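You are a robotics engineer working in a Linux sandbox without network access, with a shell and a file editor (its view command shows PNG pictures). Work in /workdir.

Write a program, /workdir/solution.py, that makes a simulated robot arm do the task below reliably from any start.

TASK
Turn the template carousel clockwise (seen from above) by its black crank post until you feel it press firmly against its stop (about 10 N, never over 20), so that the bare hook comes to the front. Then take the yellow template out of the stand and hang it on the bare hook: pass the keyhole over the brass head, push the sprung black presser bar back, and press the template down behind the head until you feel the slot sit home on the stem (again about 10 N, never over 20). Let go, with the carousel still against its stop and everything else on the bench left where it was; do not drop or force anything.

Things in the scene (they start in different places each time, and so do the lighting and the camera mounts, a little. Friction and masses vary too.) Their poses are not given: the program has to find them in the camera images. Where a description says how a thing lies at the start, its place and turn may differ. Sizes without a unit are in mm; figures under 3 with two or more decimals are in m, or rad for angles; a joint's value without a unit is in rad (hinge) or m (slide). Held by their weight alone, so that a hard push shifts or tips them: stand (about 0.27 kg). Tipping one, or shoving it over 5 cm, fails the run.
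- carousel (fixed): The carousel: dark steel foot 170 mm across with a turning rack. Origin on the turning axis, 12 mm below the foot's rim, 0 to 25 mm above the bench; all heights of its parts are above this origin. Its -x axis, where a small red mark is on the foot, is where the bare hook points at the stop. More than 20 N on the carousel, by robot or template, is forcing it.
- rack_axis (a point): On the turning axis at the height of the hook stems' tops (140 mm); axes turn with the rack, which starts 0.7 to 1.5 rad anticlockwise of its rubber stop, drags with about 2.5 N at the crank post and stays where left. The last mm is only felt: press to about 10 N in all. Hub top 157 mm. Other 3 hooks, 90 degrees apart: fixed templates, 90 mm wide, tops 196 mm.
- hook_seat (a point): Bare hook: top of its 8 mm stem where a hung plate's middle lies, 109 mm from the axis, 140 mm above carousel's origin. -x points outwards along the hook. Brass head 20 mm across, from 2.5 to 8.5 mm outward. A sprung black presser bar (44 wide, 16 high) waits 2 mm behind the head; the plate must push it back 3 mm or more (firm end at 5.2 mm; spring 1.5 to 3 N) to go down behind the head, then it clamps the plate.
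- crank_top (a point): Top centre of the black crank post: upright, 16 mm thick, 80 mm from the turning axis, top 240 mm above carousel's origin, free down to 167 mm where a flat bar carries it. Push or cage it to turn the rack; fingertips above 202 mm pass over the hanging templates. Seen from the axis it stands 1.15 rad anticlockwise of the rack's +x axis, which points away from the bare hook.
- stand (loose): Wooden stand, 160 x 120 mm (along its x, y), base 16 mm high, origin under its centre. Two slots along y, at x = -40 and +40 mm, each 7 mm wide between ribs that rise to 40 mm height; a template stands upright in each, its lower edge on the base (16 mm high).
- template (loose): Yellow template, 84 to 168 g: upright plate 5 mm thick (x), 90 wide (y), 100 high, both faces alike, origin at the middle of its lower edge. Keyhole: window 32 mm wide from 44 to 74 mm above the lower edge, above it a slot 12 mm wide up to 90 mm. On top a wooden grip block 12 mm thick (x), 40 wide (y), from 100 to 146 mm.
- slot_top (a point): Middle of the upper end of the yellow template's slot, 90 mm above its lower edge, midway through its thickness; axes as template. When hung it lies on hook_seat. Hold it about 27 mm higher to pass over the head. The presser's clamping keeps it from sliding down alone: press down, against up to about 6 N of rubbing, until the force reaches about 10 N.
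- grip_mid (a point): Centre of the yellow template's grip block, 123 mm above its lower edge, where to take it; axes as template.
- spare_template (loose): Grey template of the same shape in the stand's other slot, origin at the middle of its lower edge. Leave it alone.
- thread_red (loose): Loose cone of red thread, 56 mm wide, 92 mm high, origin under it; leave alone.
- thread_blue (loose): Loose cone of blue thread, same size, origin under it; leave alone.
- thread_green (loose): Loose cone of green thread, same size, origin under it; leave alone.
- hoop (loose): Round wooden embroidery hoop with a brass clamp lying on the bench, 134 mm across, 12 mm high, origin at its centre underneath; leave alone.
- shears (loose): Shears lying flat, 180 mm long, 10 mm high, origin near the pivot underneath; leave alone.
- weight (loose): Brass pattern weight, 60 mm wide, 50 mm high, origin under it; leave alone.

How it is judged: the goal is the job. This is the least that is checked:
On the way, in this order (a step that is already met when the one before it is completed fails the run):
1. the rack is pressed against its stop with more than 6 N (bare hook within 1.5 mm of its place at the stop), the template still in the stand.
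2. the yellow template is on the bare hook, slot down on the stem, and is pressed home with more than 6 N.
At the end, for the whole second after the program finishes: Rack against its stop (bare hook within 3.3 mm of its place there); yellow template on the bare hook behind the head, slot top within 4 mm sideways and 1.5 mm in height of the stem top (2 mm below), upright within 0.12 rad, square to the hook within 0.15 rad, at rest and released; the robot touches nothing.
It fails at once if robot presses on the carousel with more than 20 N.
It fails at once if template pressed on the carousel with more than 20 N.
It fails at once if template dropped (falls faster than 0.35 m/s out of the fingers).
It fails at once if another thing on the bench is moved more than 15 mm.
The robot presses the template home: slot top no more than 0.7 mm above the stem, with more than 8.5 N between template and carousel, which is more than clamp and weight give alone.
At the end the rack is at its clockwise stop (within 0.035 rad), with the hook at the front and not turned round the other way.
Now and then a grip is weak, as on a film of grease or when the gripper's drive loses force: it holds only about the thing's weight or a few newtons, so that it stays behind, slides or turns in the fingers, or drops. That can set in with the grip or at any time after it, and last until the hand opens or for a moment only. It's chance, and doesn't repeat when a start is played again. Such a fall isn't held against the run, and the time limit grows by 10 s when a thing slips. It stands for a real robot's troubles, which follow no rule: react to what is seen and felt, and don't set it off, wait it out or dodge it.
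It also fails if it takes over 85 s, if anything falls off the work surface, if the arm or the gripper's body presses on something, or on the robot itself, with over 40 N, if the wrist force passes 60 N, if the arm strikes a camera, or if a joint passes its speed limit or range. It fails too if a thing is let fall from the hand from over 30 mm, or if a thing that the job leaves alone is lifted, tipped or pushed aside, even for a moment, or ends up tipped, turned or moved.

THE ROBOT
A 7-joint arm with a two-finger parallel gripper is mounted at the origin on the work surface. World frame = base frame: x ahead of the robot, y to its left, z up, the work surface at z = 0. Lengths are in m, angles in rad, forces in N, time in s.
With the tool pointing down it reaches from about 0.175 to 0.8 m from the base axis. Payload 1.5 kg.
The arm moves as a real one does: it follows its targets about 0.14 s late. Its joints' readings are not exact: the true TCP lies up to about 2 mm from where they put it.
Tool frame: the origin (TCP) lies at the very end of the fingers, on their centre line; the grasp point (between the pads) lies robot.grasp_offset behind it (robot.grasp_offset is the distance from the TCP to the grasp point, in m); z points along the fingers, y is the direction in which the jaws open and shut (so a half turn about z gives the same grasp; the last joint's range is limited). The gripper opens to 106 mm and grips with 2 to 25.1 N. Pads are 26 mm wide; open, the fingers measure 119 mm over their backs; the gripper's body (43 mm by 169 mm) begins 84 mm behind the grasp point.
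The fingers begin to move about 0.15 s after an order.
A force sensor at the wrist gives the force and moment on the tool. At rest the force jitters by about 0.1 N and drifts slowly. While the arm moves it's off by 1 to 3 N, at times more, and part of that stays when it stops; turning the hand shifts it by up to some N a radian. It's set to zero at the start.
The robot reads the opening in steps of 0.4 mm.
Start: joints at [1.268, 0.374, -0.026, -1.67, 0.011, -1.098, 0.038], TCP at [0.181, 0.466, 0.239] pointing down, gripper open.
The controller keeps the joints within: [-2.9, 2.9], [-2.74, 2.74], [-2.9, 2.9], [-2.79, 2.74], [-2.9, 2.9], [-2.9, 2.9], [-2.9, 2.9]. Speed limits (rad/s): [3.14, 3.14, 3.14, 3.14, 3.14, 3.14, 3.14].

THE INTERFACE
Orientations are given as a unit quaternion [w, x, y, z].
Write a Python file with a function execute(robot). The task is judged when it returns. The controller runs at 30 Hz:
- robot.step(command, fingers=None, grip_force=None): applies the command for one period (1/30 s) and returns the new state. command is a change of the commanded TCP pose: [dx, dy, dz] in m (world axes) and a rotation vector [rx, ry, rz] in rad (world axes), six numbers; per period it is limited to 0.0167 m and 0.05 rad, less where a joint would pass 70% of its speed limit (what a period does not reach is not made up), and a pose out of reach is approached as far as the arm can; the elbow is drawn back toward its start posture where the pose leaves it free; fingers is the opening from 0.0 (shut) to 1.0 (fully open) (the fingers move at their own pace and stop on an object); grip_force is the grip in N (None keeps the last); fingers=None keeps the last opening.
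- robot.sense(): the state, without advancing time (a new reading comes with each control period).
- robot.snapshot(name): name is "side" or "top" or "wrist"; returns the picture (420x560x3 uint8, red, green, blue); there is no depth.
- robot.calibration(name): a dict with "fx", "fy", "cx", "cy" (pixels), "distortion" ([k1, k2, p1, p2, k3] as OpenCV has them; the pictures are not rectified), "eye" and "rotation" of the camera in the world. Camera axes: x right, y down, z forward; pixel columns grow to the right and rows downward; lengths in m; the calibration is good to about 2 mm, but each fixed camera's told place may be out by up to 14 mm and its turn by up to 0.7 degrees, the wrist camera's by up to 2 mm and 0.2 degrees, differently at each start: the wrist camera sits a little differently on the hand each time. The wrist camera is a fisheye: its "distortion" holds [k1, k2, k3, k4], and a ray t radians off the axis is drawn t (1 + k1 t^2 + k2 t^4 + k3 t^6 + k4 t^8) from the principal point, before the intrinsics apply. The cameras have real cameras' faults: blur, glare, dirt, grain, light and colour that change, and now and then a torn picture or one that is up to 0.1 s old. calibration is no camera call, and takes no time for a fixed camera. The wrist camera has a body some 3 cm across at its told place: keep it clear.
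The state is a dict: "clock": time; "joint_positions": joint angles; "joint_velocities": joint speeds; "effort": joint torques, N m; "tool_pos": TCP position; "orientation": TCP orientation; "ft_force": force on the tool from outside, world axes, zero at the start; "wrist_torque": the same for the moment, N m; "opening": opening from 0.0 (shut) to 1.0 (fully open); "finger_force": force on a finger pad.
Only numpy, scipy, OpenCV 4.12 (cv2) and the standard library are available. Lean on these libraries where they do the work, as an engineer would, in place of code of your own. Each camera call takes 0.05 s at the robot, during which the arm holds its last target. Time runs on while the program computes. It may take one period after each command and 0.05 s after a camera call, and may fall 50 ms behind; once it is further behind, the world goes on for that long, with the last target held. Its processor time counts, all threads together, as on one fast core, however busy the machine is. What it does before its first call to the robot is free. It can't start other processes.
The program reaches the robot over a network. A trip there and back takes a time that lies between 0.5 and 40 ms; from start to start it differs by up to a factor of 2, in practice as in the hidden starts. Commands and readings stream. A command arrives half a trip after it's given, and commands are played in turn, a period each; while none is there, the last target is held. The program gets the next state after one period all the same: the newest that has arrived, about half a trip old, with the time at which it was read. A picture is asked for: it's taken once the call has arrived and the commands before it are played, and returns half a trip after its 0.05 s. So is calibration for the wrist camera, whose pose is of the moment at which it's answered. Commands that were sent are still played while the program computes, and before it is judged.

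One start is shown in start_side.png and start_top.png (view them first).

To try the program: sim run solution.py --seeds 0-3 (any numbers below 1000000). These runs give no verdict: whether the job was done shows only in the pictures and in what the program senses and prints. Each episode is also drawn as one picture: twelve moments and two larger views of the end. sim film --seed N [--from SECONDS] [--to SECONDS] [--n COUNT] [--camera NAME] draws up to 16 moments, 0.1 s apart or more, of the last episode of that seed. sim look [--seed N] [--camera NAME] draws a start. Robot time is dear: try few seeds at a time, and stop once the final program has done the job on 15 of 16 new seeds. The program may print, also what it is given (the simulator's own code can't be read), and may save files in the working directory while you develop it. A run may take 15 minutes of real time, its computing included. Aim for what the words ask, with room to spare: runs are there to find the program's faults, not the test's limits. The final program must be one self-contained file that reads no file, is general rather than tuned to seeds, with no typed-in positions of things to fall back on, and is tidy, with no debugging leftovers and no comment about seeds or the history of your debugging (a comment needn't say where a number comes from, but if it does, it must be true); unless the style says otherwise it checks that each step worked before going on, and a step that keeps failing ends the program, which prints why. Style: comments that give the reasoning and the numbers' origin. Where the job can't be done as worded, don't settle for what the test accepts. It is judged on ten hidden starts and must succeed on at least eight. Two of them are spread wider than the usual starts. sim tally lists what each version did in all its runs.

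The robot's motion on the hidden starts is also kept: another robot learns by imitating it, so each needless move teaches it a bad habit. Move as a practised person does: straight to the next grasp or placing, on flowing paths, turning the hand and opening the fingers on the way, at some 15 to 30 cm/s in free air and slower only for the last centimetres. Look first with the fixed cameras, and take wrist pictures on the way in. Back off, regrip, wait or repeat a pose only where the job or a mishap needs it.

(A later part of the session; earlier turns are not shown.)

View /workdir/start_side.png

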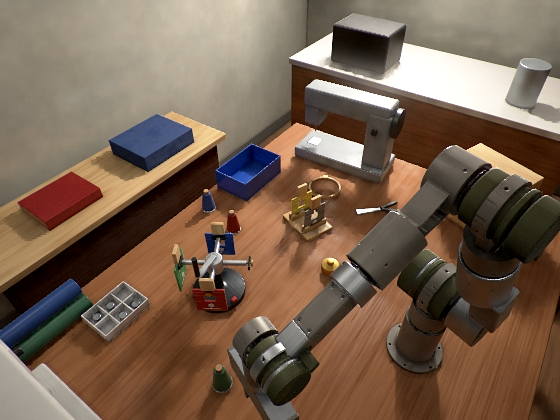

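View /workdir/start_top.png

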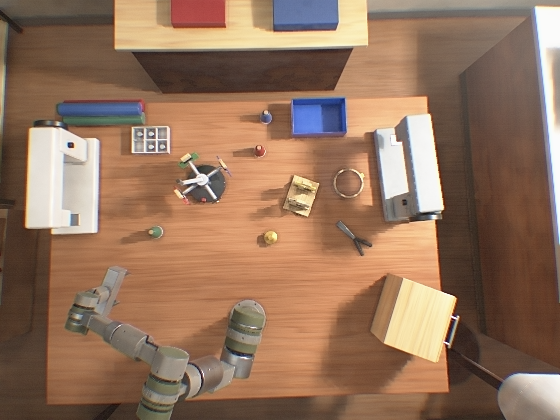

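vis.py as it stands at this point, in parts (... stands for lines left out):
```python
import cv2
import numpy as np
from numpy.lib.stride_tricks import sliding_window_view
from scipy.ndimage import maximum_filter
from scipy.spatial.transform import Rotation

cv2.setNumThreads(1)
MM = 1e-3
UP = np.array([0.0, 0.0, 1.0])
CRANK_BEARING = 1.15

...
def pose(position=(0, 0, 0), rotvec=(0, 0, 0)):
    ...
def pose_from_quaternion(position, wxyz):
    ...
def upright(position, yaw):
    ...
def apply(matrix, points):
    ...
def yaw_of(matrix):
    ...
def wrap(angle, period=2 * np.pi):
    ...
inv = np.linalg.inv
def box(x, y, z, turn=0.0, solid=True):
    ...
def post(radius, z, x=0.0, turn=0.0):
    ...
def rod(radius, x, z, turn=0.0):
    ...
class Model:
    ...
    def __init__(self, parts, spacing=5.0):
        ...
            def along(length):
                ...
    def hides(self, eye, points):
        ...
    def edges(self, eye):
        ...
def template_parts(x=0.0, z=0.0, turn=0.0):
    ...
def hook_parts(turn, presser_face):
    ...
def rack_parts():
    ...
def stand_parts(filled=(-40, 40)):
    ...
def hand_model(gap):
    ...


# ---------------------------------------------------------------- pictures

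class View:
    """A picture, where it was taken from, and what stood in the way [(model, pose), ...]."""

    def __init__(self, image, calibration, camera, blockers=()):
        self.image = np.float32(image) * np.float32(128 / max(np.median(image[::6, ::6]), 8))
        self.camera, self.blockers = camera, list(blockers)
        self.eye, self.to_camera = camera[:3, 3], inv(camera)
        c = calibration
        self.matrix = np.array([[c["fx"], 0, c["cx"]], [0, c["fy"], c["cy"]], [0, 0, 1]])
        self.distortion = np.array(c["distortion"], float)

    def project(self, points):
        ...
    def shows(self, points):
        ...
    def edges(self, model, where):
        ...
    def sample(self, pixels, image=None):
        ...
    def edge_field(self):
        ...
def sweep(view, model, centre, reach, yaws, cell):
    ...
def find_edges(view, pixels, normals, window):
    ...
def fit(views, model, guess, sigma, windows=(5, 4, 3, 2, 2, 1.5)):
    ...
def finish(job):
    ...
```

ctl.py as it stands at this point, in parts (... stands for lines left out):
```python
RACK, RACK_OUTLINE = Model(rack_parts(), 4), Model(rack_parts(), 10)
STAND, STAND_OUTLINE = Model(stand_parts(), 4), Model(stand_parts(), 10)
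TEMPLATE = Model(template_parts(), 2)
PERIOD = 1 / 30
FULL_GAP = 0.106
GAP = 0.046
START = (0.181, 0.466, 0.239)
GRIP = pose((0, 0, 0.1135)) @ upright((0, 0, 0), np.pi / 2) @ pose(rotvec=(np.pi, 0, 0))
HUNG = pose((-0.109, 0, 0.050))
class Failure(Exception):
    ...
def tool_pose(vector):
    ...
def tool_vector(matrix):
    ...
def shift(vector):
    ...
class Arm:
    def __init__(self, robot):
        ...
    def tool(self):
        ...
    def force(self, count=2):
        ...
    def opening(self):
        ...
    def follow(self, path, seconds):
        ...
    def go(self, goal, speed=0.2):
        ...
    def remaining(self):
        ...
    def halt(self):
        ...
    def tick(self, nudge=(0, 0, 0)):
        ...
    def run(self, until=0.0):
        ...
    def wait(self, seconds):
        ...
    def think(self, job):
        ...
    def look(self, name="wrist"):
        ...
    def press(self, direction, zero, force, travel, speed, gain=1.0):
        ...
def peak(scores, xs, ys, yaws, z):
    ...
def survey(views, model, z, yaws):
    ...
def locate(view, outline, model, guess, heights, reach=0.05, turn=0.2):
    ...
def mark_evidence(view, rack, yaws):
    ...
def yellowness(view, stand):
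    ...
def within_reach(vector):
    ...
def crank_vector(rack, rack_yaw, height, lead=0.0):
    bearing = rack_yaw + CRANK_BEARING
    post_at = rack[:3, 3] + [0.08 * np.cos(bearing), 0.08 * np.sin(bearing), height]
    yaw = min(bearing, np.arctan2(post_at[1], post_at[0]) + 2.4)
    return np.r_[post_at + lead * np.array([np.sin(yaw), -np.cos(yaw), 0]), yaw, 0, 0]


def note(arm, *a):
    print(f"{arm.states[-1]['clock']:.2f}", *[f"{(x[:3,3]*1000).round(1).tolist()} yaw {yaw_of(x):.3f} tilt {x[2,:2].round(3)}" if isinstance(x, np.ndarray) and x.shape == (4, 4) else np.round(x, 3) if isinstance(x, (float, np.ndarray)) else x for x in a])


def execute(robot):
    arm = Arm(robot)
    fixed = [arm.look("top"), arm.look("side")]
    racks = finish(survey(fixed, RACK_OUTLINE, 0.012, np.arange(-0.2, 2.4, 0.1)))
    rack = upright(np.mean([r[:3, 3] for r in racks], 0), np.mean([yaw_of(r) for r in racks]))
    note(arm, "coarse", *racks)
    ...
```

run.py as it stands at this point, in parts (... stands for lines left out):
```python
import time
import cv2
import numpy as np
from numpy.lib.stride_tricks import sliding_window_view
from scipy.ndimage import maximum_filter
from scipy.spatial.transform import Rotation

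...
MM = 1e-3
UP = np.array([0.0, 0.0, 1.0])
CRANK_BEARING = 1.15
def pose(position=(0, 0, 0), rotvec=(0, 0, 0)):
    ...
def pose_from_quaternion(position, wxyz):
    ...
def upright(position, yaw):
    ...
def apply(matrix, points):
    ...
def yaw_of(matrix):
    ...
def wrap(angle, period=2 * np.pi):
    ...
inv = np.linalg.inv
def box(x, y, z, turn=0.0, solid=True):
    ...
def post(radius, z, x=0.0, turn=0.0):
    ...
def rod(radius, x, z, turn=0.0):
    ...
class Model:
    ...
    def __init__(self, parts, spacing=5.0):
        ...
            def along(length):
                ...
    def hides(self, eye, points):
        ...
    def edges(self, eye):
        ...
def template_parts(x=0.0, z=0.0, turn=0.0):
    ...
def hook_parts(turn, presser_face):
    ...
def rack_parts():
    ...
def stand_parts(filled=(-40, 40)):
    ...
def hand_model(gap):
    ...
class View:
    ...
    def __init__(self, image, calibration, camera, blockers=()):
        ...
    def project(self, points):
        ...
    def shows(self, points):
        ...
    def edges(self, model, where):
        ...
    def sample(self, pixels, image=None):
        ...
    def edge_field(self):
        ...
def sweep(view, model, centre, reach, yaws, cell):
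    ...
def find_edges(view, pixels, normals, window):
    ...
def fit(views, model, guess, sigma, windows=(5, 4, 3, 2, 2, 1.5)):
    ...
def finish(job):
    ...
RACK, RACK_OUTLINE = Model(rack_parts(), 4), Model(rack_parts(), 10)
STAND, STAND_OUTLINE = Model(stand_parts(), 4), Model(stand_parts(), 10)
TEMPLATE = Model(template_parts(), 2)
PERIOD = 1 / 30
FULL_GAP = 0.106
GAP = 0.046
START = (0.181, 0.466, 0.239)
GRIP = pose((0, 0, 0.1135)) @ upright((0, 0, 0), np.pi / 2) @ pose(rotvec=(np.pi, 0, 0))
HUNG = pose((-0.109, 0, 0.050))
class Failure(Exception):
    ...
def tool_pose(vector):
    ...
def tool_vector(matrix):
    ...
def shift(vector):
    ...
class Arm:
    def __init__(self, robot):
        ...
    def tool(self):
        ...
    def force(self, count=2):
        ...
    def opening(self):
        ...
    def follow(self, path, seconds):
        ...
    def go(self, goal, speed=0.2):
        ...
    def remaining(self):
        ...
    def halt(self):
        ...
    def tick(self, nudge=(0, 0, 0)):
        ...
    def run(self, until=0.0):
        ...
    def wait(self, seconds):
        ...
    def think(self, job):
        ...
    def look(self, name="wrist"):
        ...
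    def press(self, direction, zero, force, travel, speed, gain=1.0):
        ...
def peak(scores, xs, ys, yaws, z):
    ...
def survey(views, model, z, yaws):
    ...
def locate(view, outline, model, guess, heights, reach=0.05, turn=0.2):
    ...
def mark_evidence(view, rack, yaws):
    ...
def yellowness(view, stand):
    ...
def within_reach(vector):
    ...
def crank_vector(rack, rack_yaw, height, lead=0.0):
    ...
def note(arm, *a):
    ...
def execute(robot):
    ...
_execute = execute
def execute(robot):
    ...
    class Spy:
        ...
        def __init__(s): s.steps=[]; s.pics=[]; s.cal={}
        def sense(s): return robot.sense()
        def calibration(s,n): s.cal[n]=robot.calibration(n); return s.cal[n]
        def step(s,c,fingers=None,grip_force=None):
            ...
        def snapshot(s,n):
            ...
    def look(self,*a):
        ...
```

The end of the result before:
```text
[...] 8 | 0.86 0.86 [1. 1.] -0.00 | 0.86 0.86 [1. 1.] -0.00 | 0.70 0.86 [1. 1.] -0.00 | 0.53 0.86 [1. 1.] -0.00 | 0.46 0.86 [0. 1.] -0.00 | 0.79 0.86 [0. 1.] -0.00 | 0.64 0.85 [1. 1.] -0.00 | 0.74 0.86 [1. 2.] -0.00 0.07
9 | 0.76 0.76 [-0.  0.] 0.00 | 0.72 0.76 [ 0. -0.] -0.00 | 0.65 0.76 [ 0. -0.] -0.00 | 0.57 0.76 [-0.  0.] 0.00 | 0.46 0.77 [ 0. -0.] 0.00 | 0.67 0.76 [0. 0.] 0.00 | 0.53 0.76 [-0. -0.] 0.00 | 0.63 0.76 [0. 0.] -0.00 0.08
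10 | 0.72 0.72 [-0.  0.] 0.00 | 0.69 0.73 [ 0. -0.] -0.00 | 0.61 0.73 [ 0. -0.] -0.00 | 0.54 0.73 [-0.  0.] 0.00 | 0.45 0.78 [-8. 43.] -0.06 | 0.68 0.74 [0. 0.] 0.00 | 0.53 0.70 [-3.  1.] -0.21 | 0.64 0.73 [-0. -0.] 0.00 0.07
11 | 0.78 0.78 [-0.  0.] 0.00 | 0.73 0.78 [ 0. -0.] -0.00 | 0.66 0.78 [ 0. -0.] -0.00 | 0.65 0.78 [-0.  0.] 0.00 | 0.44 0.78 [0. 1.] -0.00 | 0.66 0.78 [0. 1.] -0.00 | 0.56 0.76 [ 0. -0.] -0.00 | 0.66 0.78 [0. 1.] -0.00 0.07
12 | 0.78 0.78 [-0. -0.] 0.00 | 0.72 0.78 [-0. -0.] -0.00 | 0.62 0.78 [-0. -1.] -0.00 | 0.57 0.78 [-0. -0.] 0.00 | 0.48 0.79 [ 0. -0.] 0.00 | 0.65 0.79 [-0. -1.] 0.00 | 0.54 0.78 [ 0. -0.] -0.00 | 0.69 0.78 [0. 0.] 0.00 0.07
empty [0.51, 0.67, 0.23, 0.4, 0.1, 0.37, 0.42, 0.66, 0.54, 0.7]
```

```bash
cd /workdir; cat > ctl.py <<'E'


# ---------------------------------------------------------------- the arm

PERIOD = 1 / 30
FULL_GAP = 0.106
START_TARGET = (0.181, 0.466, 0.239)  # the told start; the first readings sag some mm below it


class Failure(Exception):
    """A step keeps failing, so the job ends."""


class Slipped(Exception):
    """The template is still between the fingers, but needs a fresh grip."""


class Lost(Exception):
    """The fingers have closed on nothing."""


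def tool_pose(vector):
    """Hand poses are vectors (x, y, z, yaw, tilt about the jaws' axis, roll); no turn = pointing down."""
    return pose(vector[:3], Rotation.from_euler("ZYX", vector[3:] + np.array([0, 0, np.pi])).as_rotvec())


def tool_vector(matrix):
    yaw, tilt, roll = Rotation.from_matrix(matrix[:3, :3]).as_euler("ZYX")
    # The last joint is centred when the yaw equals the hand's bearing from the base.
    bearing = np.arctan2(matrix[1, 3], matrix[0, 3])
    return np.r_[matrix[:3, 3], bearing + wrap(yaw - bearing), tilt, wrap(roll - np.pi)]


def shift(vector):
    return np.r_[vector, 0, 0, 0]


def within_reach(vector):
    """Tip the fingers outwards as far as needed to keep the elbow bent.

    From a fit of TCP to joint readings: shoulder 287 mm high, wrist 314 mm behind the TCP,
    839 mm between them with the arm straight."""
    vector = vector.copy()
    while vector[4] > -0.45 and np.linalg.norm(apply(tool_pose(vector), -0.314 * UP) - 0.287 * UP) > 0.805:
        vector[4] -= 0.01
    return vector


class Arm:
    """Motion is a sum of smooth strokes. Starting one before the last has ended rounds the
    corner between them, and a correction from a picture is just one more stroke."""

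    def __init__(self, robot):
        self.robot = robot
        self.calibration = {name: robot.calibration(name) for name in ("top", "side", "wrist")}
        self.states = [robot.sense()]
        wrist = self.calibration["wrist"]
        self.mount = inv(self.tool()) @ pose_from_quaternion(wrist["eye"], wrist["rotation"])
        self.target = np.r_[START_TARGET, tool_vector(self.tool())[3], 0, 0]  # as last sent
        self.goal = self.target.copy()  # where the target will be once all strokes have ended
        self.strokes = []
        self.gap = FULL_GAP
        self.holding = False

    def tool(self):
        return pose_from_quaternion(self.states[-1]["tool_pos"], self.states[-1]["orientation"])

    def mean(self, key, count):
        return np.mean([state[key] for state in self.states[-count:]], axis=0)

    def opening(self):
        return self.states[-1]["opening"] * FULL_GAP

    def follow(self, path, seconds):
        self.strokes.append([path, 0, max(2, round(seconds / PERIOD))])
        self.goal = self.goal + path(1.0) - path(0.0)

    def go(self, goal, speed=0.2, bulge=np.zeros(3)):
        """Add a stroke to goal. Its peak speed is 1.5 times speed, its acceleration 1 m/s^2 at most."""
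        change = goal - self.goal
        length, turn = np.linalg.norm(change[:3]) + np.linalg.norm(bulge), np.linalg.norm(change[3:])
        self.follow(lambda u: u * change + 4 * u * (1 - u) * shift(bulge),
                    max(length / speed, np.sqrt(6 * length), turn / 0.9, 0.25))

    def go_level(self, goal, **options):
        self.go(np.r_[goal[:2], self.goal[2], goal[3:]], **options)

    def go_to_height(self, z, speed=0.2):
        self.go(self.goal + shift((z - self.goal[2]) * UP), speed)

    def go_exactly(self, tool, speed=0.2):
        """From rest, go to a tool pose, making up for the error with which the arm has settled."""
        self.go(self.goal + tool_vector(tool) - tool_vector(self.tool()), speed)

    def halt(self):
        self.strokes, self.goal = [], self.target.copy()

    def remaining(self):
        return max((total - done for _, done, total in self.strokes), default=0) * PERIOD

    def tick(self, nudge=np.zeros(6)):
        """One control period: advance the strokes and add a nudge on top."""
        target, self.goal = self.target + nudge, self.goal + nudge
        for stroke in self.strokes:
            path, done, total = stroke
            before, after = (u * u * (3 - 2 * u) for u in (done / total, (done + 1) / total))
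            target = target + path(after) - path(before)
            stroke[1] += 1
        self.strokes = [stroke for stroke in self.strokes if stroke[1] < stroke[2]]
        turn = cv2.Rodrigues(tool_pose(target)[:3, :3] @ tool_pose(self.target)[:3, :3].T)[0]
        command = np.r_[target[:3] - self.target[:3], turn.ravel()]
        self.target = target
        self.states.append(self.robot.step(command, fingers=self.gap / FULL_GAP, grip_force=25.0))
        if self.holding and self.opening() < 0.008:
            raise Lost

    def run(self, until=0.0, done=lambda: False):
        """Play the strokes until only `until` seconds of them are left, or until done()."""
        while self.remaining() > until and not done():
            self.tick()

    def wait(self, seconds, done=lambda: False):
        for _ in range(round(seconds / PERIOD)):
            if done():
                return
            self.tick()

    def settle(self):
        """End the strokes and let the arm, which is 0.14 s behind, come to rest."""
        self.run()
        self.wait(0.6, lambda: np.ptp([s["tool_pos"] for s in self.states[-3:]], axis=0).max() < 0.3 * MM)

    def think(self, job):
        """Run a vision generator in the time between commands, so that the motion goes on."""
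        try:
            while True:
                deadline = time.process_time() + 0.018
                while time.process_time() < deadline:
                    next(job)
                self.tick()
        except StopIteration as done:
            return done.value

    def look(self, name="wrist"):
        before = self.states[-1]
        image, calibration = self.robot.snapshot(name), self.calibration[name]
        after = self.robot.sense()
        self.states.append(after)
        if name != "wrist":
            return View(image, calibration, pose_from_quaternion(calibration["eye"], calibration["rotation"]))
        # The picture was taken a camera call (0.05 s) before the newest reading.
        u = np.clip(1 - 0.05 / max(after["clock"] - before["clock"], 1e-3), 0, 1)
        tool = pose_from_quaternion(*((1 - u) * before[key] + u * after[key] * np.sign(before[key] @ after[key])
                                      for key in ("tool_pos", "orientation")))
        return View(image, calibration, tool @ self.mount, [(hand_model(self.opening()), tool)], tool)

    def press(self, direction, zero, force, gain, too_far, steer):
        """Advance until force is felt against direction (True) or until too_far() (False).

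        The speed is gain times the force still lacking, so the force closes in without a blow.
        steer(force) gives a velocity across the direction."""
        for _ in range(round(12 / PERIOD)):
            felt = self.mean("ft_force", 2) - zero
            if (zero - self.mean("ft_force", 3)) @ direction > force:
                return True
            if too_far():
                break
            speed = min(gain * (force + 1.5 + felt @ direction), 0.018)
            self.tick(shift(direction * speed + steer(felt)) * PERIOD)
        return False


# ---------------------------------------------------------------- the job

OPEN_GAP = 0.046  # 15 mm to spare on each side of the post, 17 mm on each side of the block
CRANK_RADIUS = 0.080
CRANK_LEVEL = 0.214  # fingertips: 18 mm over the hanging templates, 26 mm down the post
CLEAR_LEVEL = 0.256  # fingertips: 16 mm over the post
HALF_TURN = upright((0, 0, 0), np.pi)
# The tool in the template's frame: pads on grip_mid, jaws across the plate, camera on its +y side.
GRIP = upright((0, 0, 0.123 - 0.0115), np.pi / 2) @ pose(rotvec=(np.pi, 0, 0))
SLOT_TOP = 0.090 * UP
HUNG = pose((-0.109, 0, 0.140) - SLOT_TOP)  # the hung template in the rack's frame
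PASS_HEIGHT = 0.027  # above that, the head is in the middle of the window
STAND_OFF = 0.028  # in front of that, the plate is 17 mm clear of the head
GOOD_FIT, GOOD_MATCH = 0.33, 0.5
UNMOVED, SLIPS = (0.0006, 0.001, 0.003), (0.006, 0.024, 0.15)  # spans for gauge()


def mean_pose(poses):
    return upright(np.mean([p[:3, 3] for p in poses], axis=0), np.mean([yaw_of(p) for p in poses]))


class Job:
    def __init__(self, robot):
        self.arm = Arm(robot)
        self.rack = self.stand = None  # poses in the world
        self.stop = None  # the rack's yaw at its stop
        self.slot = None  # x of the yellow template's slot in the stand's frame
        self.held = None  # the template in the tool frame

    def run(self):
        self.survey_bench()
        self.turn_rack()
        self.approach_stand()
        for _ in range(4):
            try:
                self.take()
                self.carry()
                self.hang()
                break
            except Slipped as why:
                print(f"{why}: standing the template back for a fresh grip")
                self.put_back()
            except Lost:
                print("the template has left the fingers")
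                self.recover()
        else:
            raise Failure("the template could not be hung in four tries")
        if yaw_of(self.rack) - self.stop > 0.02:
            print("the rack has left its stop: turning it back")
            self.arm.go_to_height(self.rack[2, 3] + CLEAR_LEVEL + 0.01)
            self.arm.run(0.1)
            self.turn_rack()
        self.arm.settle()

    def find(self, outline, model, guess, heights, name):
        """Locate a thing in a wrist picture taken on the way; if that fails, at rest and more widely."""
        arm = self.arm
        for reach, turn in ((0.055, 0.2), (0.055, 0.3), (0.2, 1.6)):
            view = arm.look()
            found, support = arm.think(locate(view, outline, model, guess, heights, reach, turn))
            note(arm, name, found, support)
            if support > GOOD_FIT:
                return found, view
            arm.settle()
        raise Failure(f"the wrist camera cannot find the {name}")

    def refine(self, model, guess, name, blockers=()):
        """Fit a thing whose pose is known to a few mm; a spoilt picture is taken again."""
        arm = self.arm
        for _ in range(3):
            view = arm.look()
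            view.blockers += [(other, view.tool @ where) for other, where in blockers]
            found, support = arm.think(fit([view], model, guess, UPRIGHT_DOUBT))
            note(arm, name, found, support)
            if support > GOOD_FIT:
                return found, view
            arm.settle()
        outline = RACK_OUTLINE if model is RACK else STAND_OUTLINE
        return self.find(outline, model, guess, guess[2, 3] + np.array([-0.008, 0, 0.008]), name)

    # ------------------------------------------------------------ the carousel

    def crank_pose(self, rack_yaw, level, lead=0.0):
        """The hand around the post, jaws along its path, lead ahead of it."""
        bearing = rack_yaw + CRANK_BEARING
        centre = self.rack[:3, 3] + [CRANK_RADIUS * np.cos(bearing), CRANK_RADIUS * np.sin(bearing), level]
        yaw = min(bearing, np.arctan2(centre[1], centre[0]) + 2.5)  # the last joint ends at 2.9
        return np.r_[centre + lead * np.array([np.sin(yaw), -np.cos(yaw), 0]), yaw, 0, 0]

    def survey_bench(self):
        """Find carousel, stop and stand with the fixed cameras while setting off for the crank."""
        arm = self.arm
        views = [arm.look("top"), arm.look("side")]
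        # The hook stops facing the robot, give or take 0.9 rad, and starts 0.7 to 1.5 rad from there.
        racks = finish(survey(views, RACK_OUTLINE, 0.012, np.arange(-0.2, 2.45, 0.1)))
        self.rack = rough = mean_pose(racks)
        note(arm, "coarse", *racks)
        # Until the carousel's height is known, stay clear of the tallest one with room to spare.
        arm.go(within_reach(self.crank_pose(yaw_of(rough), CLEAR_LEVEL + 0.025)))
        seen_from_top, _ = arm.think(fit(views[:1], RACK_OUTLINE, racks[0], UPRIGHT_DOUBT, (2, 1.5, 1.5)))
        self.stop = stop_from_mark(views[0], seen_from_top)
        stands = arm.think(survey(views, STAND_OUTLINE, 0.0, np.arange(-1.5, 1.6, 0.1)))
        self.slot = np.copysign(0.04, sum(yellow_side(view, stand) for view, stand in zip(views, stands)))
        note(arm, "stands", *stands, self.slot, "stop", self.stop)
        arm.run(0.45)
        self.rack, _ = self.find(RACK_OUTLINE, RACK, rough, (0.004, 0.0125, 0.021), "carousel")
        # The fixed cameras misplace the stand by about as much as the carousel.
        self.stand = pose((self.rack - rough)[:3, 3] * [1, 1, 0]) @ mean_pose(stands)

    def turn_rack(self):
        """Lower the open fingers around the post and push it round with the trailing pad."""
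        arm = self.arm
        arm.gap = OPEN_GAP
        arm.go_level(within_reach(self.crank_pose(yaw_of(self.rack), CLEAR_LEVEL)))
        arm.run(0.25)
        arm.go_to_height(self.rack[2, 3] + CLEAR_LEVEL - 0.01)
        arm.run(0.15)
        self.rack, _ = self.refine(RACK, self.rack, "carousel")
        start = yaw_of(self.rack)
        # Without the mark, all that is known is that the stop is 0.7 rad or more away.
        slow_from = start - 0.6 if self.stop is None else self.stop + 0.1
        farthest = start - 1.3 if self.stop is None else self.stop
        tilt = within_reach(self.crank_pose(farthest, CLEAR_LEVEL)) - self.crank_pose(farthest, CLEAR_LEVEL)
        arm.go_level(self.crank_pose(start, CRANK_LEVEL) + tilt)
        arm.go_to_height(self.rack[2, 3] + CRANK_LEVEL)
        arm.run(0.15)
        lead = OPEN_GAP / 2 - 0.008
        zero = arm.mean("ft_force", 5)
        arm.go(self.crank_pose(start, CRANK_LEVEL, lead) + tilt)
        arm.run(0.1)

        # Turning the hand shifts the wrist sensor's level forces by newtons, so the push is read
        # from the pads: finger_force is the mean of the two, and only one touches the post.
        yaw, speed, firm, creep_zero = start, 0.0, 0, None
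        while firm < 3:
            push, felt = 2 * arm.states[-1]["finger_force"], arm.mean("ft_force", 2)
            # At about 2 N/mm of arm stiffness and 0.2 s of lag, 12 mm/s overshoots by little.
            creep = np.clip(0.0015 * (10.5 - push), -0.01, 0.012)
            if push > 7 and speed > 0.02:
                slow_from = yaw + 1
            brisk = np.sqrt(2 * 0.25 * CRANK_RADIUS * max(yaw - slow_from, 0))
            speed = min(speed + 0.4 * PERIOD, 0.09, creep + brisk)
            if not brisk and creep_zero is None:
                creep_zero = felt
            if yaw < start - 1.7 or push > 16 or (not brisk and np.linalg.norm(felt - creep_zero) > 16):
                arm.go(arm.goal - shift(0.015 * arm.tool()[:3, 1]))
                arm.run()
                raise Failure("the rack's stop was not felt as it should be")
            turned = yaw - speed * PERIOD / CRANK_RADIUS
            step = self.crank_pose(turned, CRANK_LEVEL, lead) - self.crank_pose(yaw, CRANK_LEVEL, lead)
            # The pad would also drag the post up or down as the arm flexes: give way to that.
            arm.tick(step + shift(UP * 0.0006 * (felt - zero)[2] * PERIOD * (not brisk)))
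            yaw, firm = turned, firm + 1 if push > 9.3 else 0
        note(arm, "pressed", push, arm.mean("ft_force", 2), yaw, slow_from)

        # Come off the post before rising, so that the rack is left where it is.
        pressed = apply(arm.tool(), (0, -lead, 0)) - self.rack[:3, 3]
        self.rack = upright(self.rack[:3, 3], np.arctan2(pressed[1], pressed[0]) - CRANK_BEARING + 0.02)
        arm.go(arm.goal - shift(0.016 * arm.tool()[:3, 1] * [1, 1, 0]))
        arm.run(0.1)
        arm.go_to_height(self.rack[2, 3] + CLEAR_LEVEL + 0.004)
        self.rack, _ = self.refine(RACK, self.rack, "carousel")
        self.stop = yaw_of(self.rack)
        arm.run(0.1)

    # ------------------------------------------------------------ the stand

    def standing(self):
        return self.stand @ pose((self.slot, 0, 0.016))

    def approach_stand(self):
        """Cross over the rack and come down to 15 mm over the yellow template's block."""
        arm = self.arm
        # Take the template from its other side if the last joint would come near its end.
        over = self.standing()
        if yaw_of(over) + np.pi / 2 - np.arctan2(over[1, 3], over[0, 3]) > 2.7:
            self.stand, self.slot = self.stand @ HALF_TURN, -self.slot
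        arm.go_level(tool_vector(self.standing() @ GRIP))
        arm.run(0.55)
        self.stand, view = self.find(STAND_OUTLINE, STAND, self.stand, (0.0,), "stand")
        side = yellow_side(view, self.stand)
        note(arm, "side", side, self.slot)
        if abs(side) > 0.03:
            self.slot = np.copysign(0.04, side)
        arm.go_level(tool_vector(self.standing() @ GRIP))
        arm.go_to_height(0.016 + 0.146 + 0.015)
        arm.run(0.15)

    def take(self):
        """Grip the standing template and lift it out of its slot."""
        arm = self.arm
        for _ in range(3):
            self.stand, view = self.refine(STAND, self.stand, "stand")
            side = yellow_side(view, self.stand)
            if side * self.slot > -0.03 * 0.04:
                template, match = arm.think(gauge(view, self.standing(), (0.006, 0.002, 0)))
                note(arm, "standing", inv(self.standing()) @ template, match, side)
                if match > GOOD_MATCH:
                    break
            else:
                self.slot = -self.slot
                arm.go_level(tool_vector(self.standing() @ GRIP))
            arm.settle()
        else:
            raise Failure("the yellow template is not to be seen in the stand")
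        # The stand is on the bench; a picture taken on the way down tells its height less well.
        self.stand[2, 3] = 0.0
        template[2, 3] = 0.016
        # The gripper's body is then 223 mm high: keep it 8 mm over the templates on a tall carousel.
        grip = pose(UP * max(0.0, self.rack[2, 3] + 0.196 + 0.008 - 0.223)) @ GRIP
        arm.go_level(tool_vector(template @ grip))
        arm.go_to_height((template @ grip)[2, 3], 0.1)
        arm.run(0.05)
        self.close()
        view = arm.look()
        arm.go_to_height(arm.goal[2] + 0.110 - 0.016)  # the lower edge then clears the 92 mm cones
        seen, match = arm.think(gauge(view, view.tool @ inv(grip), (0.004, 0.002, 0)))
        self.held = inv(view.tool) @ seen if match > GOOD_MATCH else inv(grip)
        note(arm, "held", GRIP @ self.held, match)
        arm.run(done=lambda: arm.tool()[2, 3] > view.tool[2, 3] + 0.015)
        if self.check_grip(arm.look()) > 0.004:
            raise Slipped("the template slid as it was lifted")

    def close(self):
        arm = self.arm
        arm.gap = 0.0
        arm.wait(0.8, lambda: arm.mean("finger_force", 2) > 20)
        note(arm, "closed", arm.opening() * 1000, arm.mean("finger_force", 1))
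        arm.holding = True
        if not 0.010 < arm.opening() < 0.015:
            raise Lost

    def check_grip(self, view, spans=SLIPS):
        """Bring the held pose up to date. Returns how far the slot has moved in the hand."""
        arm = self.arm
        expected = view.tool @ self.held
        seen, match = arm.think(gauge(view, expected, UNMOVED))
        moved, better = arm.think(gauge(view, expected, spans))
        note(arm, "grip", inv(expected) @ seen, match, inv(expected) @ moved, better)
        # Shadows on the block can mimic its edges, so a slip must match clearly better.
        if better > max(match + 0.07, GOOD_MATCH):
            seen = moved
        self.held = inv(view.tool) @ seen
        return np.linalg.norm(apply(seen, SLOT_TOP) - apply(expected, SLOT_TOP))

    def route(self, goal):
        """The least bow away from the carousel that carries the plate clear of the rack, and
        whether it must pass over the spare template, judged in plan view."""
        here = self.arm.goal
        rack = apply(self.rack, RACK.points[RACK.points[:, 2] > 0.04])[:, :2]
        spare = apply(self.stand, TEMPLATE.points[::4] + [-self.slot, 0, 0])[:, :2]
        plate = np.c_[np.linspace(-0.045, 0.045, 10), np.zeros((10, 2))]
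        options = []
        for bow in (0.0, 0.015, 0.03, 0.045, 0.06, 0.08):
            bulge = -bow * self.rack[:3, 0]
            swept = KDTree(np.vstack([apply(tool_pose(here + u * (goal - here) + 4 * u * (1 - u) * shift(bulge)), plate)
                                      for u in np.linspace(0, 1, 30)])[:, :2])
            lack = max(0.0, 0.018 - swept.query(rack)[0].min())
            over = swept.query(spare)[0].min() < 0.03
            options.append((100 * lack + 0.07 * over + bow, bulge, over))
            yield
        return min(options, key=lambda option: option[0])[1:]

    def travel(self, template):
        """Carry the template between the stand and the hook's front, to above the given pose."""
        arm = self.arm
        goal = tool_vector(template @ inv(self.held))
        bulge, over = arm.think(self.route(goal))
        note(arm, "route", bulge, over)
        hang = arm.goal[2] - (tool_pose(arm.goal) @ self.held)[2, 3]  # from TCP to lower edge
        level = 0.162 + 0.02 if over else 0.110
        arm.go_to_height(level + hang)
        # Set off sideways as soon as the lower edge is about to clear what it has to.
        arm.run(done=lambda: arm.tool()[2, 3] - hang > (0.13 if over else 0.055))
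        arm.go_level(goal, bulge=bulge)
        arm.run(0.3 if over else 0.6)
        return goal

    def put_back(self):
        """Stand a template that has slipped in its slot again, let go and rise over it."""
        arm = self.arm
        arm.halt()
        try:
            arm.settle()
            self.check_grip(arm.look())
            if np.linalg.norm((arm.tool() @ self.held - self.standing())[:2, 3]) > 0.02:
                self.travel(self.standing())
            for _ in range(3):
                arm.settle()
                height = (arm.tool() @ self.held)[2, 3] - 0.016
                # Come to 8 mm over the ribs, unless it is still between them.
                arm.go_exactly(self.standing() @ pose(UP * min(height, 0.032)) @ inv(self.held), 0.1)
                arm.settle()

                def offset():
                    return (inv(self.standing()) @ arm.tool() @ self.held)[:3, 3]

                arm.press(-UP, arm.mean("ft_force", 4), 3.0, 0.003, lambda: arm.tool()[2, 3] < 0.122,
                          lambda felt: -2 * offset()[0] * self.stand[:3, 0])
                self.check_grip(arm.look())
                note(arm, "put", offset())
                if offset()[2] < 0.012:
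                    break
                arm.go_to_height(arm.goal[2] + 0.012)
                arm.settle()
                self.stand, _ = self.refine(EMPTY_STAND, self.stand, "stand", [(TEMPLATE, self.held)])
            else:
                raise Failure("the template will not go back into its slot")
        except Lost:
            return self.recover()
        self.release()
        arm.go_to_height(0.016 + 0.146 + 0.015)
        arm.settle()

    def release(self):
        arm = self.arm
        arm.holding, arm.gap = False, OPEN_GAP
        arm.wait(0.6, lambda: arm.opening() > 0.02)

    def recover(self):
        arm = self.arm
        arm.halt()
        self.release()
        arm.go_to_height(max(arm.goal[2], 0.2))
        arm.run(0.1)
        arm.go_level(tool_vector(self.standing() @ GRIP))
        arm.run(0.2)
        arm.go_to_height(0.016 + 0.146 + 0.015)
        arm.settle()

    # ------------------------------------------------------------ the hook

    def on_hook(self, out=0.0, up=0.0):
        """The template's pose on or before the hook, facing the way it is held."""
        where = self.rack @ HUNG @ pose((-out, 0, up))
        return where if where[:3, 1] @ self.facing() > 0 else where @ HALF_TURN

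    def facing(self):
        return self.stand[:3, 1]

    def slot_offset(self):
        """The slot's top from the hook's seat: inwards, anticlockwise negative, up."""
        return apply(inv(self.rack @ HUNG) @ self.arm.tool() @ self.held, SLOT_TOP) - SLOT_TOP

    def carry(self):
        goal = self.travel(self.on_hook(STAND_OFF, PASS_HEIGHT))
        self.arm.go_to_height(goal[2])

    def hang(self):
        """Thread the template on and press it home; back out and aim again if it catches."""
        arm = self.arm
        for _ in range(3):
            arm.settle()
            # Hook and template in one picture: the errors of camera mount and joints cancel.
            self.rack, view = self.refine(RACK, self.rack, "carousel", [(TEMPLATE, self.held)])
            self.check_grip(view)
            if arm.mean("finger_force", 4) < 12 or self.held[2, 3] > inv(GRIP)[2, 3] + 0.018:
                raise Slipped("the grip is too weak to push the presser back")
            zero = arm.mean("ft_force", 6)
            if self.thread_on(zero) and self.slide_down(zero) and self.press_home(zero):
                return
            print("the template caught on the hook: backing out to aim again")
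            self.back_out()
        raise Slipped("the template keeps catching on the hook")

    def steering(self, felt):
        """Sideways velocity: keep the slot over the stem, but yield (2 N/mm) if the stem guides it."""
        across = self.rack[:3, 1]
        return across * (-2 * self.slot_offset()[1] + 0.001 * felt @ across)

    def thread_on(self, zero):
        """Pass the window over the head and push the presser to its firm end."""
        arm = self.arm
        if np.abs(self.slot_offset()[1:] - (0, PASS_HEIGHT)).max() > 0.005:
            arm.go_exactly(self.on_hook(STAND_OFF, PASS_HEIGHT) @ inv(self.held))
            arm.settle()
        # The plate would meet the head 11 mm out, the presser 3 mm out and its end 2.2 mm in.
        arm.go_exactly(self.on_hook(0.014, PASS_HEIGHT) @ inv(self.held), 0.04)
        arm.run(0.1)
        # The spring gives 3 N at most, so 4.2 N is the firm end.
        firm = arm.press(self.rack[:3, 0], zero, 4.2, 0.003, lambda: self.slot_offset()[0] > 0.009,
                         lambda felt: (self.steering(felt) + 2 * (PASS_HEIGHT - self.slot_offset()[2]) * UP) * (not arm.strokes))
        note(arm, "in", firm, self.slot_offset() * 1000, arm.mean("ft_force", 2) - zero)
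        return firm and self.slot_offset()[0] > -0.003

    def lower(self, zero, force, gain, depth):
        """Press down on the hook. The presser is held back until the slot is behind the head
        (7 mm down, taken as 12), and after that left to clamp the plate."""
        inward = self.rack[:3, 0]

        def steer(felt):
            push = 4.2 if self.slot_offset()[2] > PASS_HEIGHT - 0.012 else 1.0
            return self.steering(felt) + inward * 0.001 * (push + felt @ inward)

        return self.arm.press(-UP, zero, force, gain, lambda: self.slot_offset()[2] < depth, steer)

    def slide_down(self, zero):
        """Rubbing takes up to 6 N; 8 N well above the seat means that the plate has caught."""
        caught = self.lower(zero, 8.0, 0.0015, 0.005)
        note(self.arm, "slid", caught, self.slot_offset() * 1000, self.arm.mean("ft_force", 2) - zero)
        return not caught

    def press_home(self, zero):
        """Press to 10 N, let go and look. If the block slid in the fingers, grip afresh and repeat."""
        arm = self.arm
        for _ in range(4):
            # The arm is about 4 N/mm stiff downwards; 6 mm past the seat, the grip must have slid.
            pressed = self.lower(zero, 9.8, 0.001, -0.006)
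            note(arm, "home", pressed, self.slot_offset() * 1000, arm.mean("ft_force", 2) - zero)
            if not (pressed and abs(self.slot_offset()[2]) < 0.0035):
                self.check_grip(arm.look(), (0.003, 0.03, 0.1))
                if self.slot_offset()[2] > (0.005 if pressed else 0.016):
                    return False
            self.release()
            arm.go_to_height(self.rack[2, 3] + 0.196 + 0.02 if pressed else arm.goal[2] + 0.008, 0.15)
            arm.settle()
            self.rack, view = self.refine(RACK, self.rack, "carousel", [(TEMPLATE, inv(arm.tool()) @ self.on_hook())])
            template, match = arm.think(gauge(view, self.on_hook(up=0.005), (0.003, 0.012, 0.06)))
            height = (inv(self.on_hook()) @ template)[2, 3]
            note(arm, "hung", inv(self.on_hook()) @ template, match)
            if pressed and (height < 0.005 or match < GOOD_MATCH):
                return True
            print("the block slid in the fingers: gripping afresh to press again")
            arm.go_exactly(self.on_hook(up=np.clip(height, 0, 0.016)) @ GRIP, 0.1)
            arm.settle()
            zero = arm.mean("ft_force", 4)
            self.close()
            self.held = inv(arm.tool()) @ self.on_hook(up=np.clip(height, 0, 0.016))
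        raise Failure("the template could not be pressed home")

    def back_out(self):
        arm = self.arm
        self.check_grip(arm.look())
        if self.slot_offset()[0] > -0.008:
            arm.go(arm.goal + shift((PASS_HEIGHT - self.slot_offset()[2]) * UP), 0.03)
            arm.run()
        zero, outward = arm.mean("ft_force", 3), -self.rack[:3, 0]
        if arm.press(outward, zero, 12.0, 0.002, lambda: self.slot_offset()[0] < 0.003 - STAND_OFF, self.steering):
            raise Failure("the template is stuck on the hook")


EMPTY_STAND = Model(stand_parts(()), 4)


def execute(robot):
    try:
        Job(robot).run()
    except Failure as why:
        print(f"stopped: {why}")
E
python3 - <<'E'
s=open('vis.py').read()
s=s.replace("calibration, camera, blockers=()):","calibration, camera, blockers=(), tool=None):").replace("self.camera, self.blockers = camera, list(blockers)","self.camera, self.blockers, self.tool = camera, list(blockers), tool")
s=s.replace("from scipy.ndimage import maximum_filter\n","from scipy.spatial import KDTree\n")
open('vis.py','w').write(s)
s=open('harness.py').read()
s='''

def note(arm, *a):
    print(f"{arm.states[-1]['clock']:.2f}", *[f"{(x[:3,3]*1000).round(1).tolist()} yaw {yaw_of(x):.3f} tilt {x[2,1]:.3f}" if isinstance(x, np.ndarray) and x.shape == (4, 4) else np.round(x, 3) if isinstance(x, (float, np.floating, np.ndarray)) else x for x in a])
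'''+s
open('harness.py','w').write(s)
E
cat > mk.sh <<'E'
(echo "import time"; cat vis.py vis2.py ctl.py harness.py $1) > run.py
E
sh mk.sh; time sim run run.py --seeds 1-4
```

```text
seed 1: ran (20.15 s, 0.27 s of it while the program computed)
  peaks (forces smoothed over 0.04 s; joint_speed as a share of its limit): {'wrist_N': 12.28, 'joint_speed': 0.42}
  printed:
    0.19 coarse [606.0, 217.0, 12.0] yaw 1.200 tilt 0.000 [606.0, 196.0, 12.0] yaw 1.200 tilt 0.000
    0.93 stands [438.0, -133.0, 0.0] yaw 0.100 tilt 0.000 [438.0, -161.0, 0.0] yaw 0.200 tilt 0.000 -0.04 stop 0.205
    2.52 carousel [616.5, 192.0, 3.8] yaw 1.215 tilt 0.000 0.42
    3.13 carousel [617.3, 192.1, 3.6] yaw 1.224 tilt 0.000 0.616
    5.87 pressed 9.898 [-9.391  2.401  2.811] 0.171 0.305
    6.22 carousel [617.4, 193.3, 3.8] yaw 0.272 tilt 0.000 0.608
    8.68 stand [438.8, -156.1, 1.3] yaw 0.133 tilt 0.000 0.472
    8.68 side -0.124 -0.04
    9.40 stand [439.5, -157.9, -0.6] yaw 0.140 tilt 0.000 0.644
    9.43 standing [0.1, 0.9, 1.0] yaw -0.000 tilt -0.000 0.818 -0.159
    10.37 closed 11.882 24.927
    10.48 held [-1.5, -0.2, 0.5] yaw 0.000 tilt -0.000 0.845
    10.97 grip [-0.5, 0.2, 0.0] yaw -0.000 tilt 0.000 0.857 [-0.5, 0.6, 0.0] yaw -0.000 tilt 0.003 0.861
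    11.01 route [-0. -0.  0.] False
    13.12 carousel [617.3, 192.7, 3.6] yaw 0.269 tilt 0.000 0.649
    13.19 grip [-0.2, 0.2, -0.0] yaw -0.000 tilt -0.000 0.791 [-0.2, 0.0, -0.5] yaw -0.000 tilt -0.000 0.792
    14.86 in True [ 2.244 -0.299 26.834] [-4.399 -2.299  0.633]
    16.89 slid False [ 1.494 -0.437  4.736] [-2.594 -0.696  0.531]
    17.49 home True [ 0.494 -0.332  0.428] [-4.442 -0.738 11.109]
    18.78 carousel [617.5, 192.9, 3.6] yaw 0.269 tilt 0.000 0.644
    18.82 hung [-0.6, 0.2, 1.0] yaw -0.000 tilt 0.003 0.728
    LOG 757e
seed 2: ran (22.71 s, 0.25 s of it while the program computed)
  peaks (forces smoothed over 0.04 s; joint_speed as a share of its limit): {'wrist_N': 12.6, 'joint_speed': 0.35}
  printed:
    0.18 coarse [620.0, 35.0, 12.0] yaw 0.900 tilt 0.000 [627.0, 35.0, 12.0] yaw 0.900 tilt 0.000
    0.87 stands [515.0, -385.0, 0.0] yaw -0.600 tilt 0.000 [522.0, -371.0, 0.0] yaw -0.600 tilt 0.000 0.04 stop -0.295
    3.12 carousel [601.1, 34.6, 19.6] yaw 0.931 tilt -0.000 0.474
    3.70 carousel [603.2, 33.9, 19.6] yaw 0.935 tilt -0.000 0.52
    6.57 pressed 9.796 [-10.056   3.179  -0.694] -0.323 -0.195
    6.92 carousel [601.9, 33.7, 19.9] yaw -0.246 tilt 0.000 0.661
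    9.47 stand [505.4, -380.2, -0.8] yaw -0.609 tilt 0.000 0.525
    9.47 side 0.037 0.04
    10.25 stand [505.3, -380.8, -0.4] yaw -0.605 tilt 0.000 0.603
    10.28 standing [-0.2, -1.4, 0.5] yaw 0.000 tilt 0.000 0.698 0.094
    11.22 closed 11.882 24.994
    11.33 held [-0.1, 0.2, 0.1] yaw -0.000 tilt 0.000 0.758
    11.82 grip [-0.0, 0.0, -0.0] yaw -0.000 tilt -0.000 0.728 [-0.0, 0.0, 0.5] yaw -0.000 tilt -0.003 0.738
    11.85 route [-0.058  0.015 -0.   ] True
    15.76 carousel [602.5, 33.1, 19.9] yaw -0.250 tilt 0.000 0.58
    15.82 grip [-0.2, 0.0, -0.5] yaw -0.000 tilt -0.000 0.455 [-0.2, 0.9, -0.5] yaw -0.000 tilt 0.015 0.468
    17.49 in True [ 1.863 -0.112 26.672] [-4.702  0.67  -0.531]
    19.46 slid False [ 1.49  -0.671  4.626] [-2.759  0.761  0.071]
    20.06 home True [ 0.15  -0.549 -0.507] [-4.719  0.427 10.803]
    21.34 carousel [602.3, 33.5, 19.9] yaw -0.248 tilt 0.000 0.655
    21.38 hung [-0.6, -1.0, -1.5] yaw -0.000 tilt -0.000 0.679
    LOG 18fb
seed 3: ran (20.37 s, 0.27 s of it while the program computed)
  peaks (forces smoothed over 0.04 s; joint_speed as a share of its limit): {'wrist_N': 11.93, 'joint_speed': 0.4}
  printed:
    0.15 coarse [641.0, 133.0, 12.0] yaw 1.200 tilt 0.000 [655.0, 140.0, 12.0] yaw 1.200 tilt 0.000
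    0.88 stands [452.0, -238.0, 0.0] yaw 0.400 tilt 0.000 [459.0, -231.0, 0.0] yaw 0.400 tilt 0.000 0.04 stop 0.173
    2.79 carousel [635.0, 150.3, 17.3] yaw 1.234 tilt -0.000 0.511
    3.33 carousel [637.2, 149.2, 18.4] yaw 1.239 tilt -0.000 0.551
    6.33 pressed 9.782 [-9.72   2.967  2.636] 0.105 0.273
    6.67 carousel [638.1, 150.0, 17.7] yaw 0.192 tilt 0.000 0.667
    9.00 stand [452.3, -221.3, -1.0] yaw 0.375 tilt -0.000 0.547
    9.00 side 0.057 0.04
    9.74 stand [452.8, -221.8, -1.5] yaw 0.372 tilt -0.000 0.683
    9.78 standing [0.1, 1.6, 0.5] yaw -0.000 tilt -0.000 0.705 0.112
    10.68 closed 11.882 24.982
    10.78 held [-0.5, -0.0, 0.0] yaw -0.000 tilt 0.000 0.736
    11.25 grip [-0.0, -0.0, -0.0] yaw -0.000 tilt 0.000 0.752 [-0.0, 1.3, 0.5] yaw -0.000 tilt 0.015 0.774
    11.28 route [-0. -0. -0.] False
    13.28 carousel [637.6, 150.0, 17.6] yaw 0.192 tilt 0.000 0.672
    13.35 grip [-0.0, -0.0, 0.0] yaw -0.000 tilt 0.000 0.703 [-0.0, 1.4, 1.0] yaw -0.000 tilt 0.015 0.733
    15.02 in True [ 2.478  0.106 26.616] [-4.796 -0.875 -0.454]
    17.05 slid False [1.411 0.865 4.604] [-2.684 -0.035  0.863]
    17.75 home True [ 0.274  0.301 -0.923] [-4.687  0.442 10.33 ]
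    19.02 carousel [637.6, 150.4, 17.6] yaw 0.191 tilt 0.000 0.655
    19.05 hung [-0.1, 1.2, 0.0] yaw 0.000 tilt 0.012 0.698
    LOG 8beb
seed 4: ran (24.76 s, 0.25 s of it while the program computed)
  peaks (forces smoothed over 0.04 s; joint_speed as a share of its limit): {'wrist_N': 11.91, 'joint_speed': 0.36}
  printed:
    0.20 coarse [620.0, 168.0, 12.0] yaw 0.900 tilt 0.000 [613.0, 175.0, 12.0] yaw 1.000 tilt 0.000
    0.88 stands [445.0, -308.0, 0.0] yaw 0.100 tilt 0.000 [445.0, -301.0, 0.0] yaw 0.200 tilt 0.000 0.04 stop -0.071
    2.68 carousel [628.4, 167.5, 2.9] yaw 0.965 tilt 0.000 0.446
    3.24 carousel [628.6, 167.4, 3.4] yaw 0.972 tilt 0.000 0.621
    6.21 pressed 9.864 [-9.121  4.671  3.85 ] -0.13 0.029
    6.57 carousel [630.4, 167.2, 3.3] yaw -0.023 tilt 0.000 0.699
    9.43 stand [449.3, -311.4, -3.7] yaw 0.106 tilt -0.000 0.58
    9.43 side 0.077 0.04
    10.16 stand [449.9, -311.1, -2.5] yaw 0.104 tilt -0.000 0.625
    10.19 standing [0.0, 1.4, 1.0] yaw 0.000 tilt -0.000 0.686 0.125
    11.12 closed 11.882 24.985
    11.25 held [-0.6, -0.0, -1.0] yaw -0.000 tilt 0.000 0.792
    the template has left the fingers
    13.14 stand [449.0, -311.7, -4.9] yaw 0.103 tilt -0.000 0.586
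    13.18 standing [-0.1, 1.8, 2.0] yaw -0.000 tilt -0.000 0.724 0.12
    14.11 closed 11.882 24.973
    14.23 held [-0.6, 0.6, -0.5] yaw -0.000 tilt 0.000 0.742
    14.77 grip [-0.2, -0.0, -0.0] yaw -0.000 tilt 0.000 0.739 [-0.2, 1.5, -1.0] yaw -0.000 tilt 0.018 0.778
    14.80 route [-0.  0. -0.] False
    17.66 carousel [629.8, 167.4, 2.8] yaw -0.024 tilt 0.000 0.65
    17.73 grip [0.1, -0.0, 0.0] yaw -0.000 tilt 0.000 0.655 [0.1, 0.6, -1.0] yaw -0.000 tilt 0.012 0.698
    19.39 in True [ 2.05  -0.203 26.639] [-4.529 -0.082 -0.524]
    21.52 slid False [0.422 0.217 4.704] [-3.132  0.287  0.69 ]
    22.09 home True [-0.258  0.169  0.795] [-4.238  0.173 10.773]
    23.38 carousel [629.6, 167.7, 2.8] yaw -0.025 tilt 0.000 0.657
    23.42 hung [-0.4, 0.3, 0.5] yaw -0.000 tilt -0.003 0.646
    LOG ffba
seed 1 drawn, picture: /workdir/pics/film_8_1.png
seed 2 drawn, picture: /workdir/pics/film_8_2.png
seed 3 drawn, picture: /workdir/pics/film_8_3.png
seed 4 drawn, picture: /workdir/pics/film_8_4.png
4 run

real	1m7.111s
user	0m0.038s
sys	0m0.027s
```

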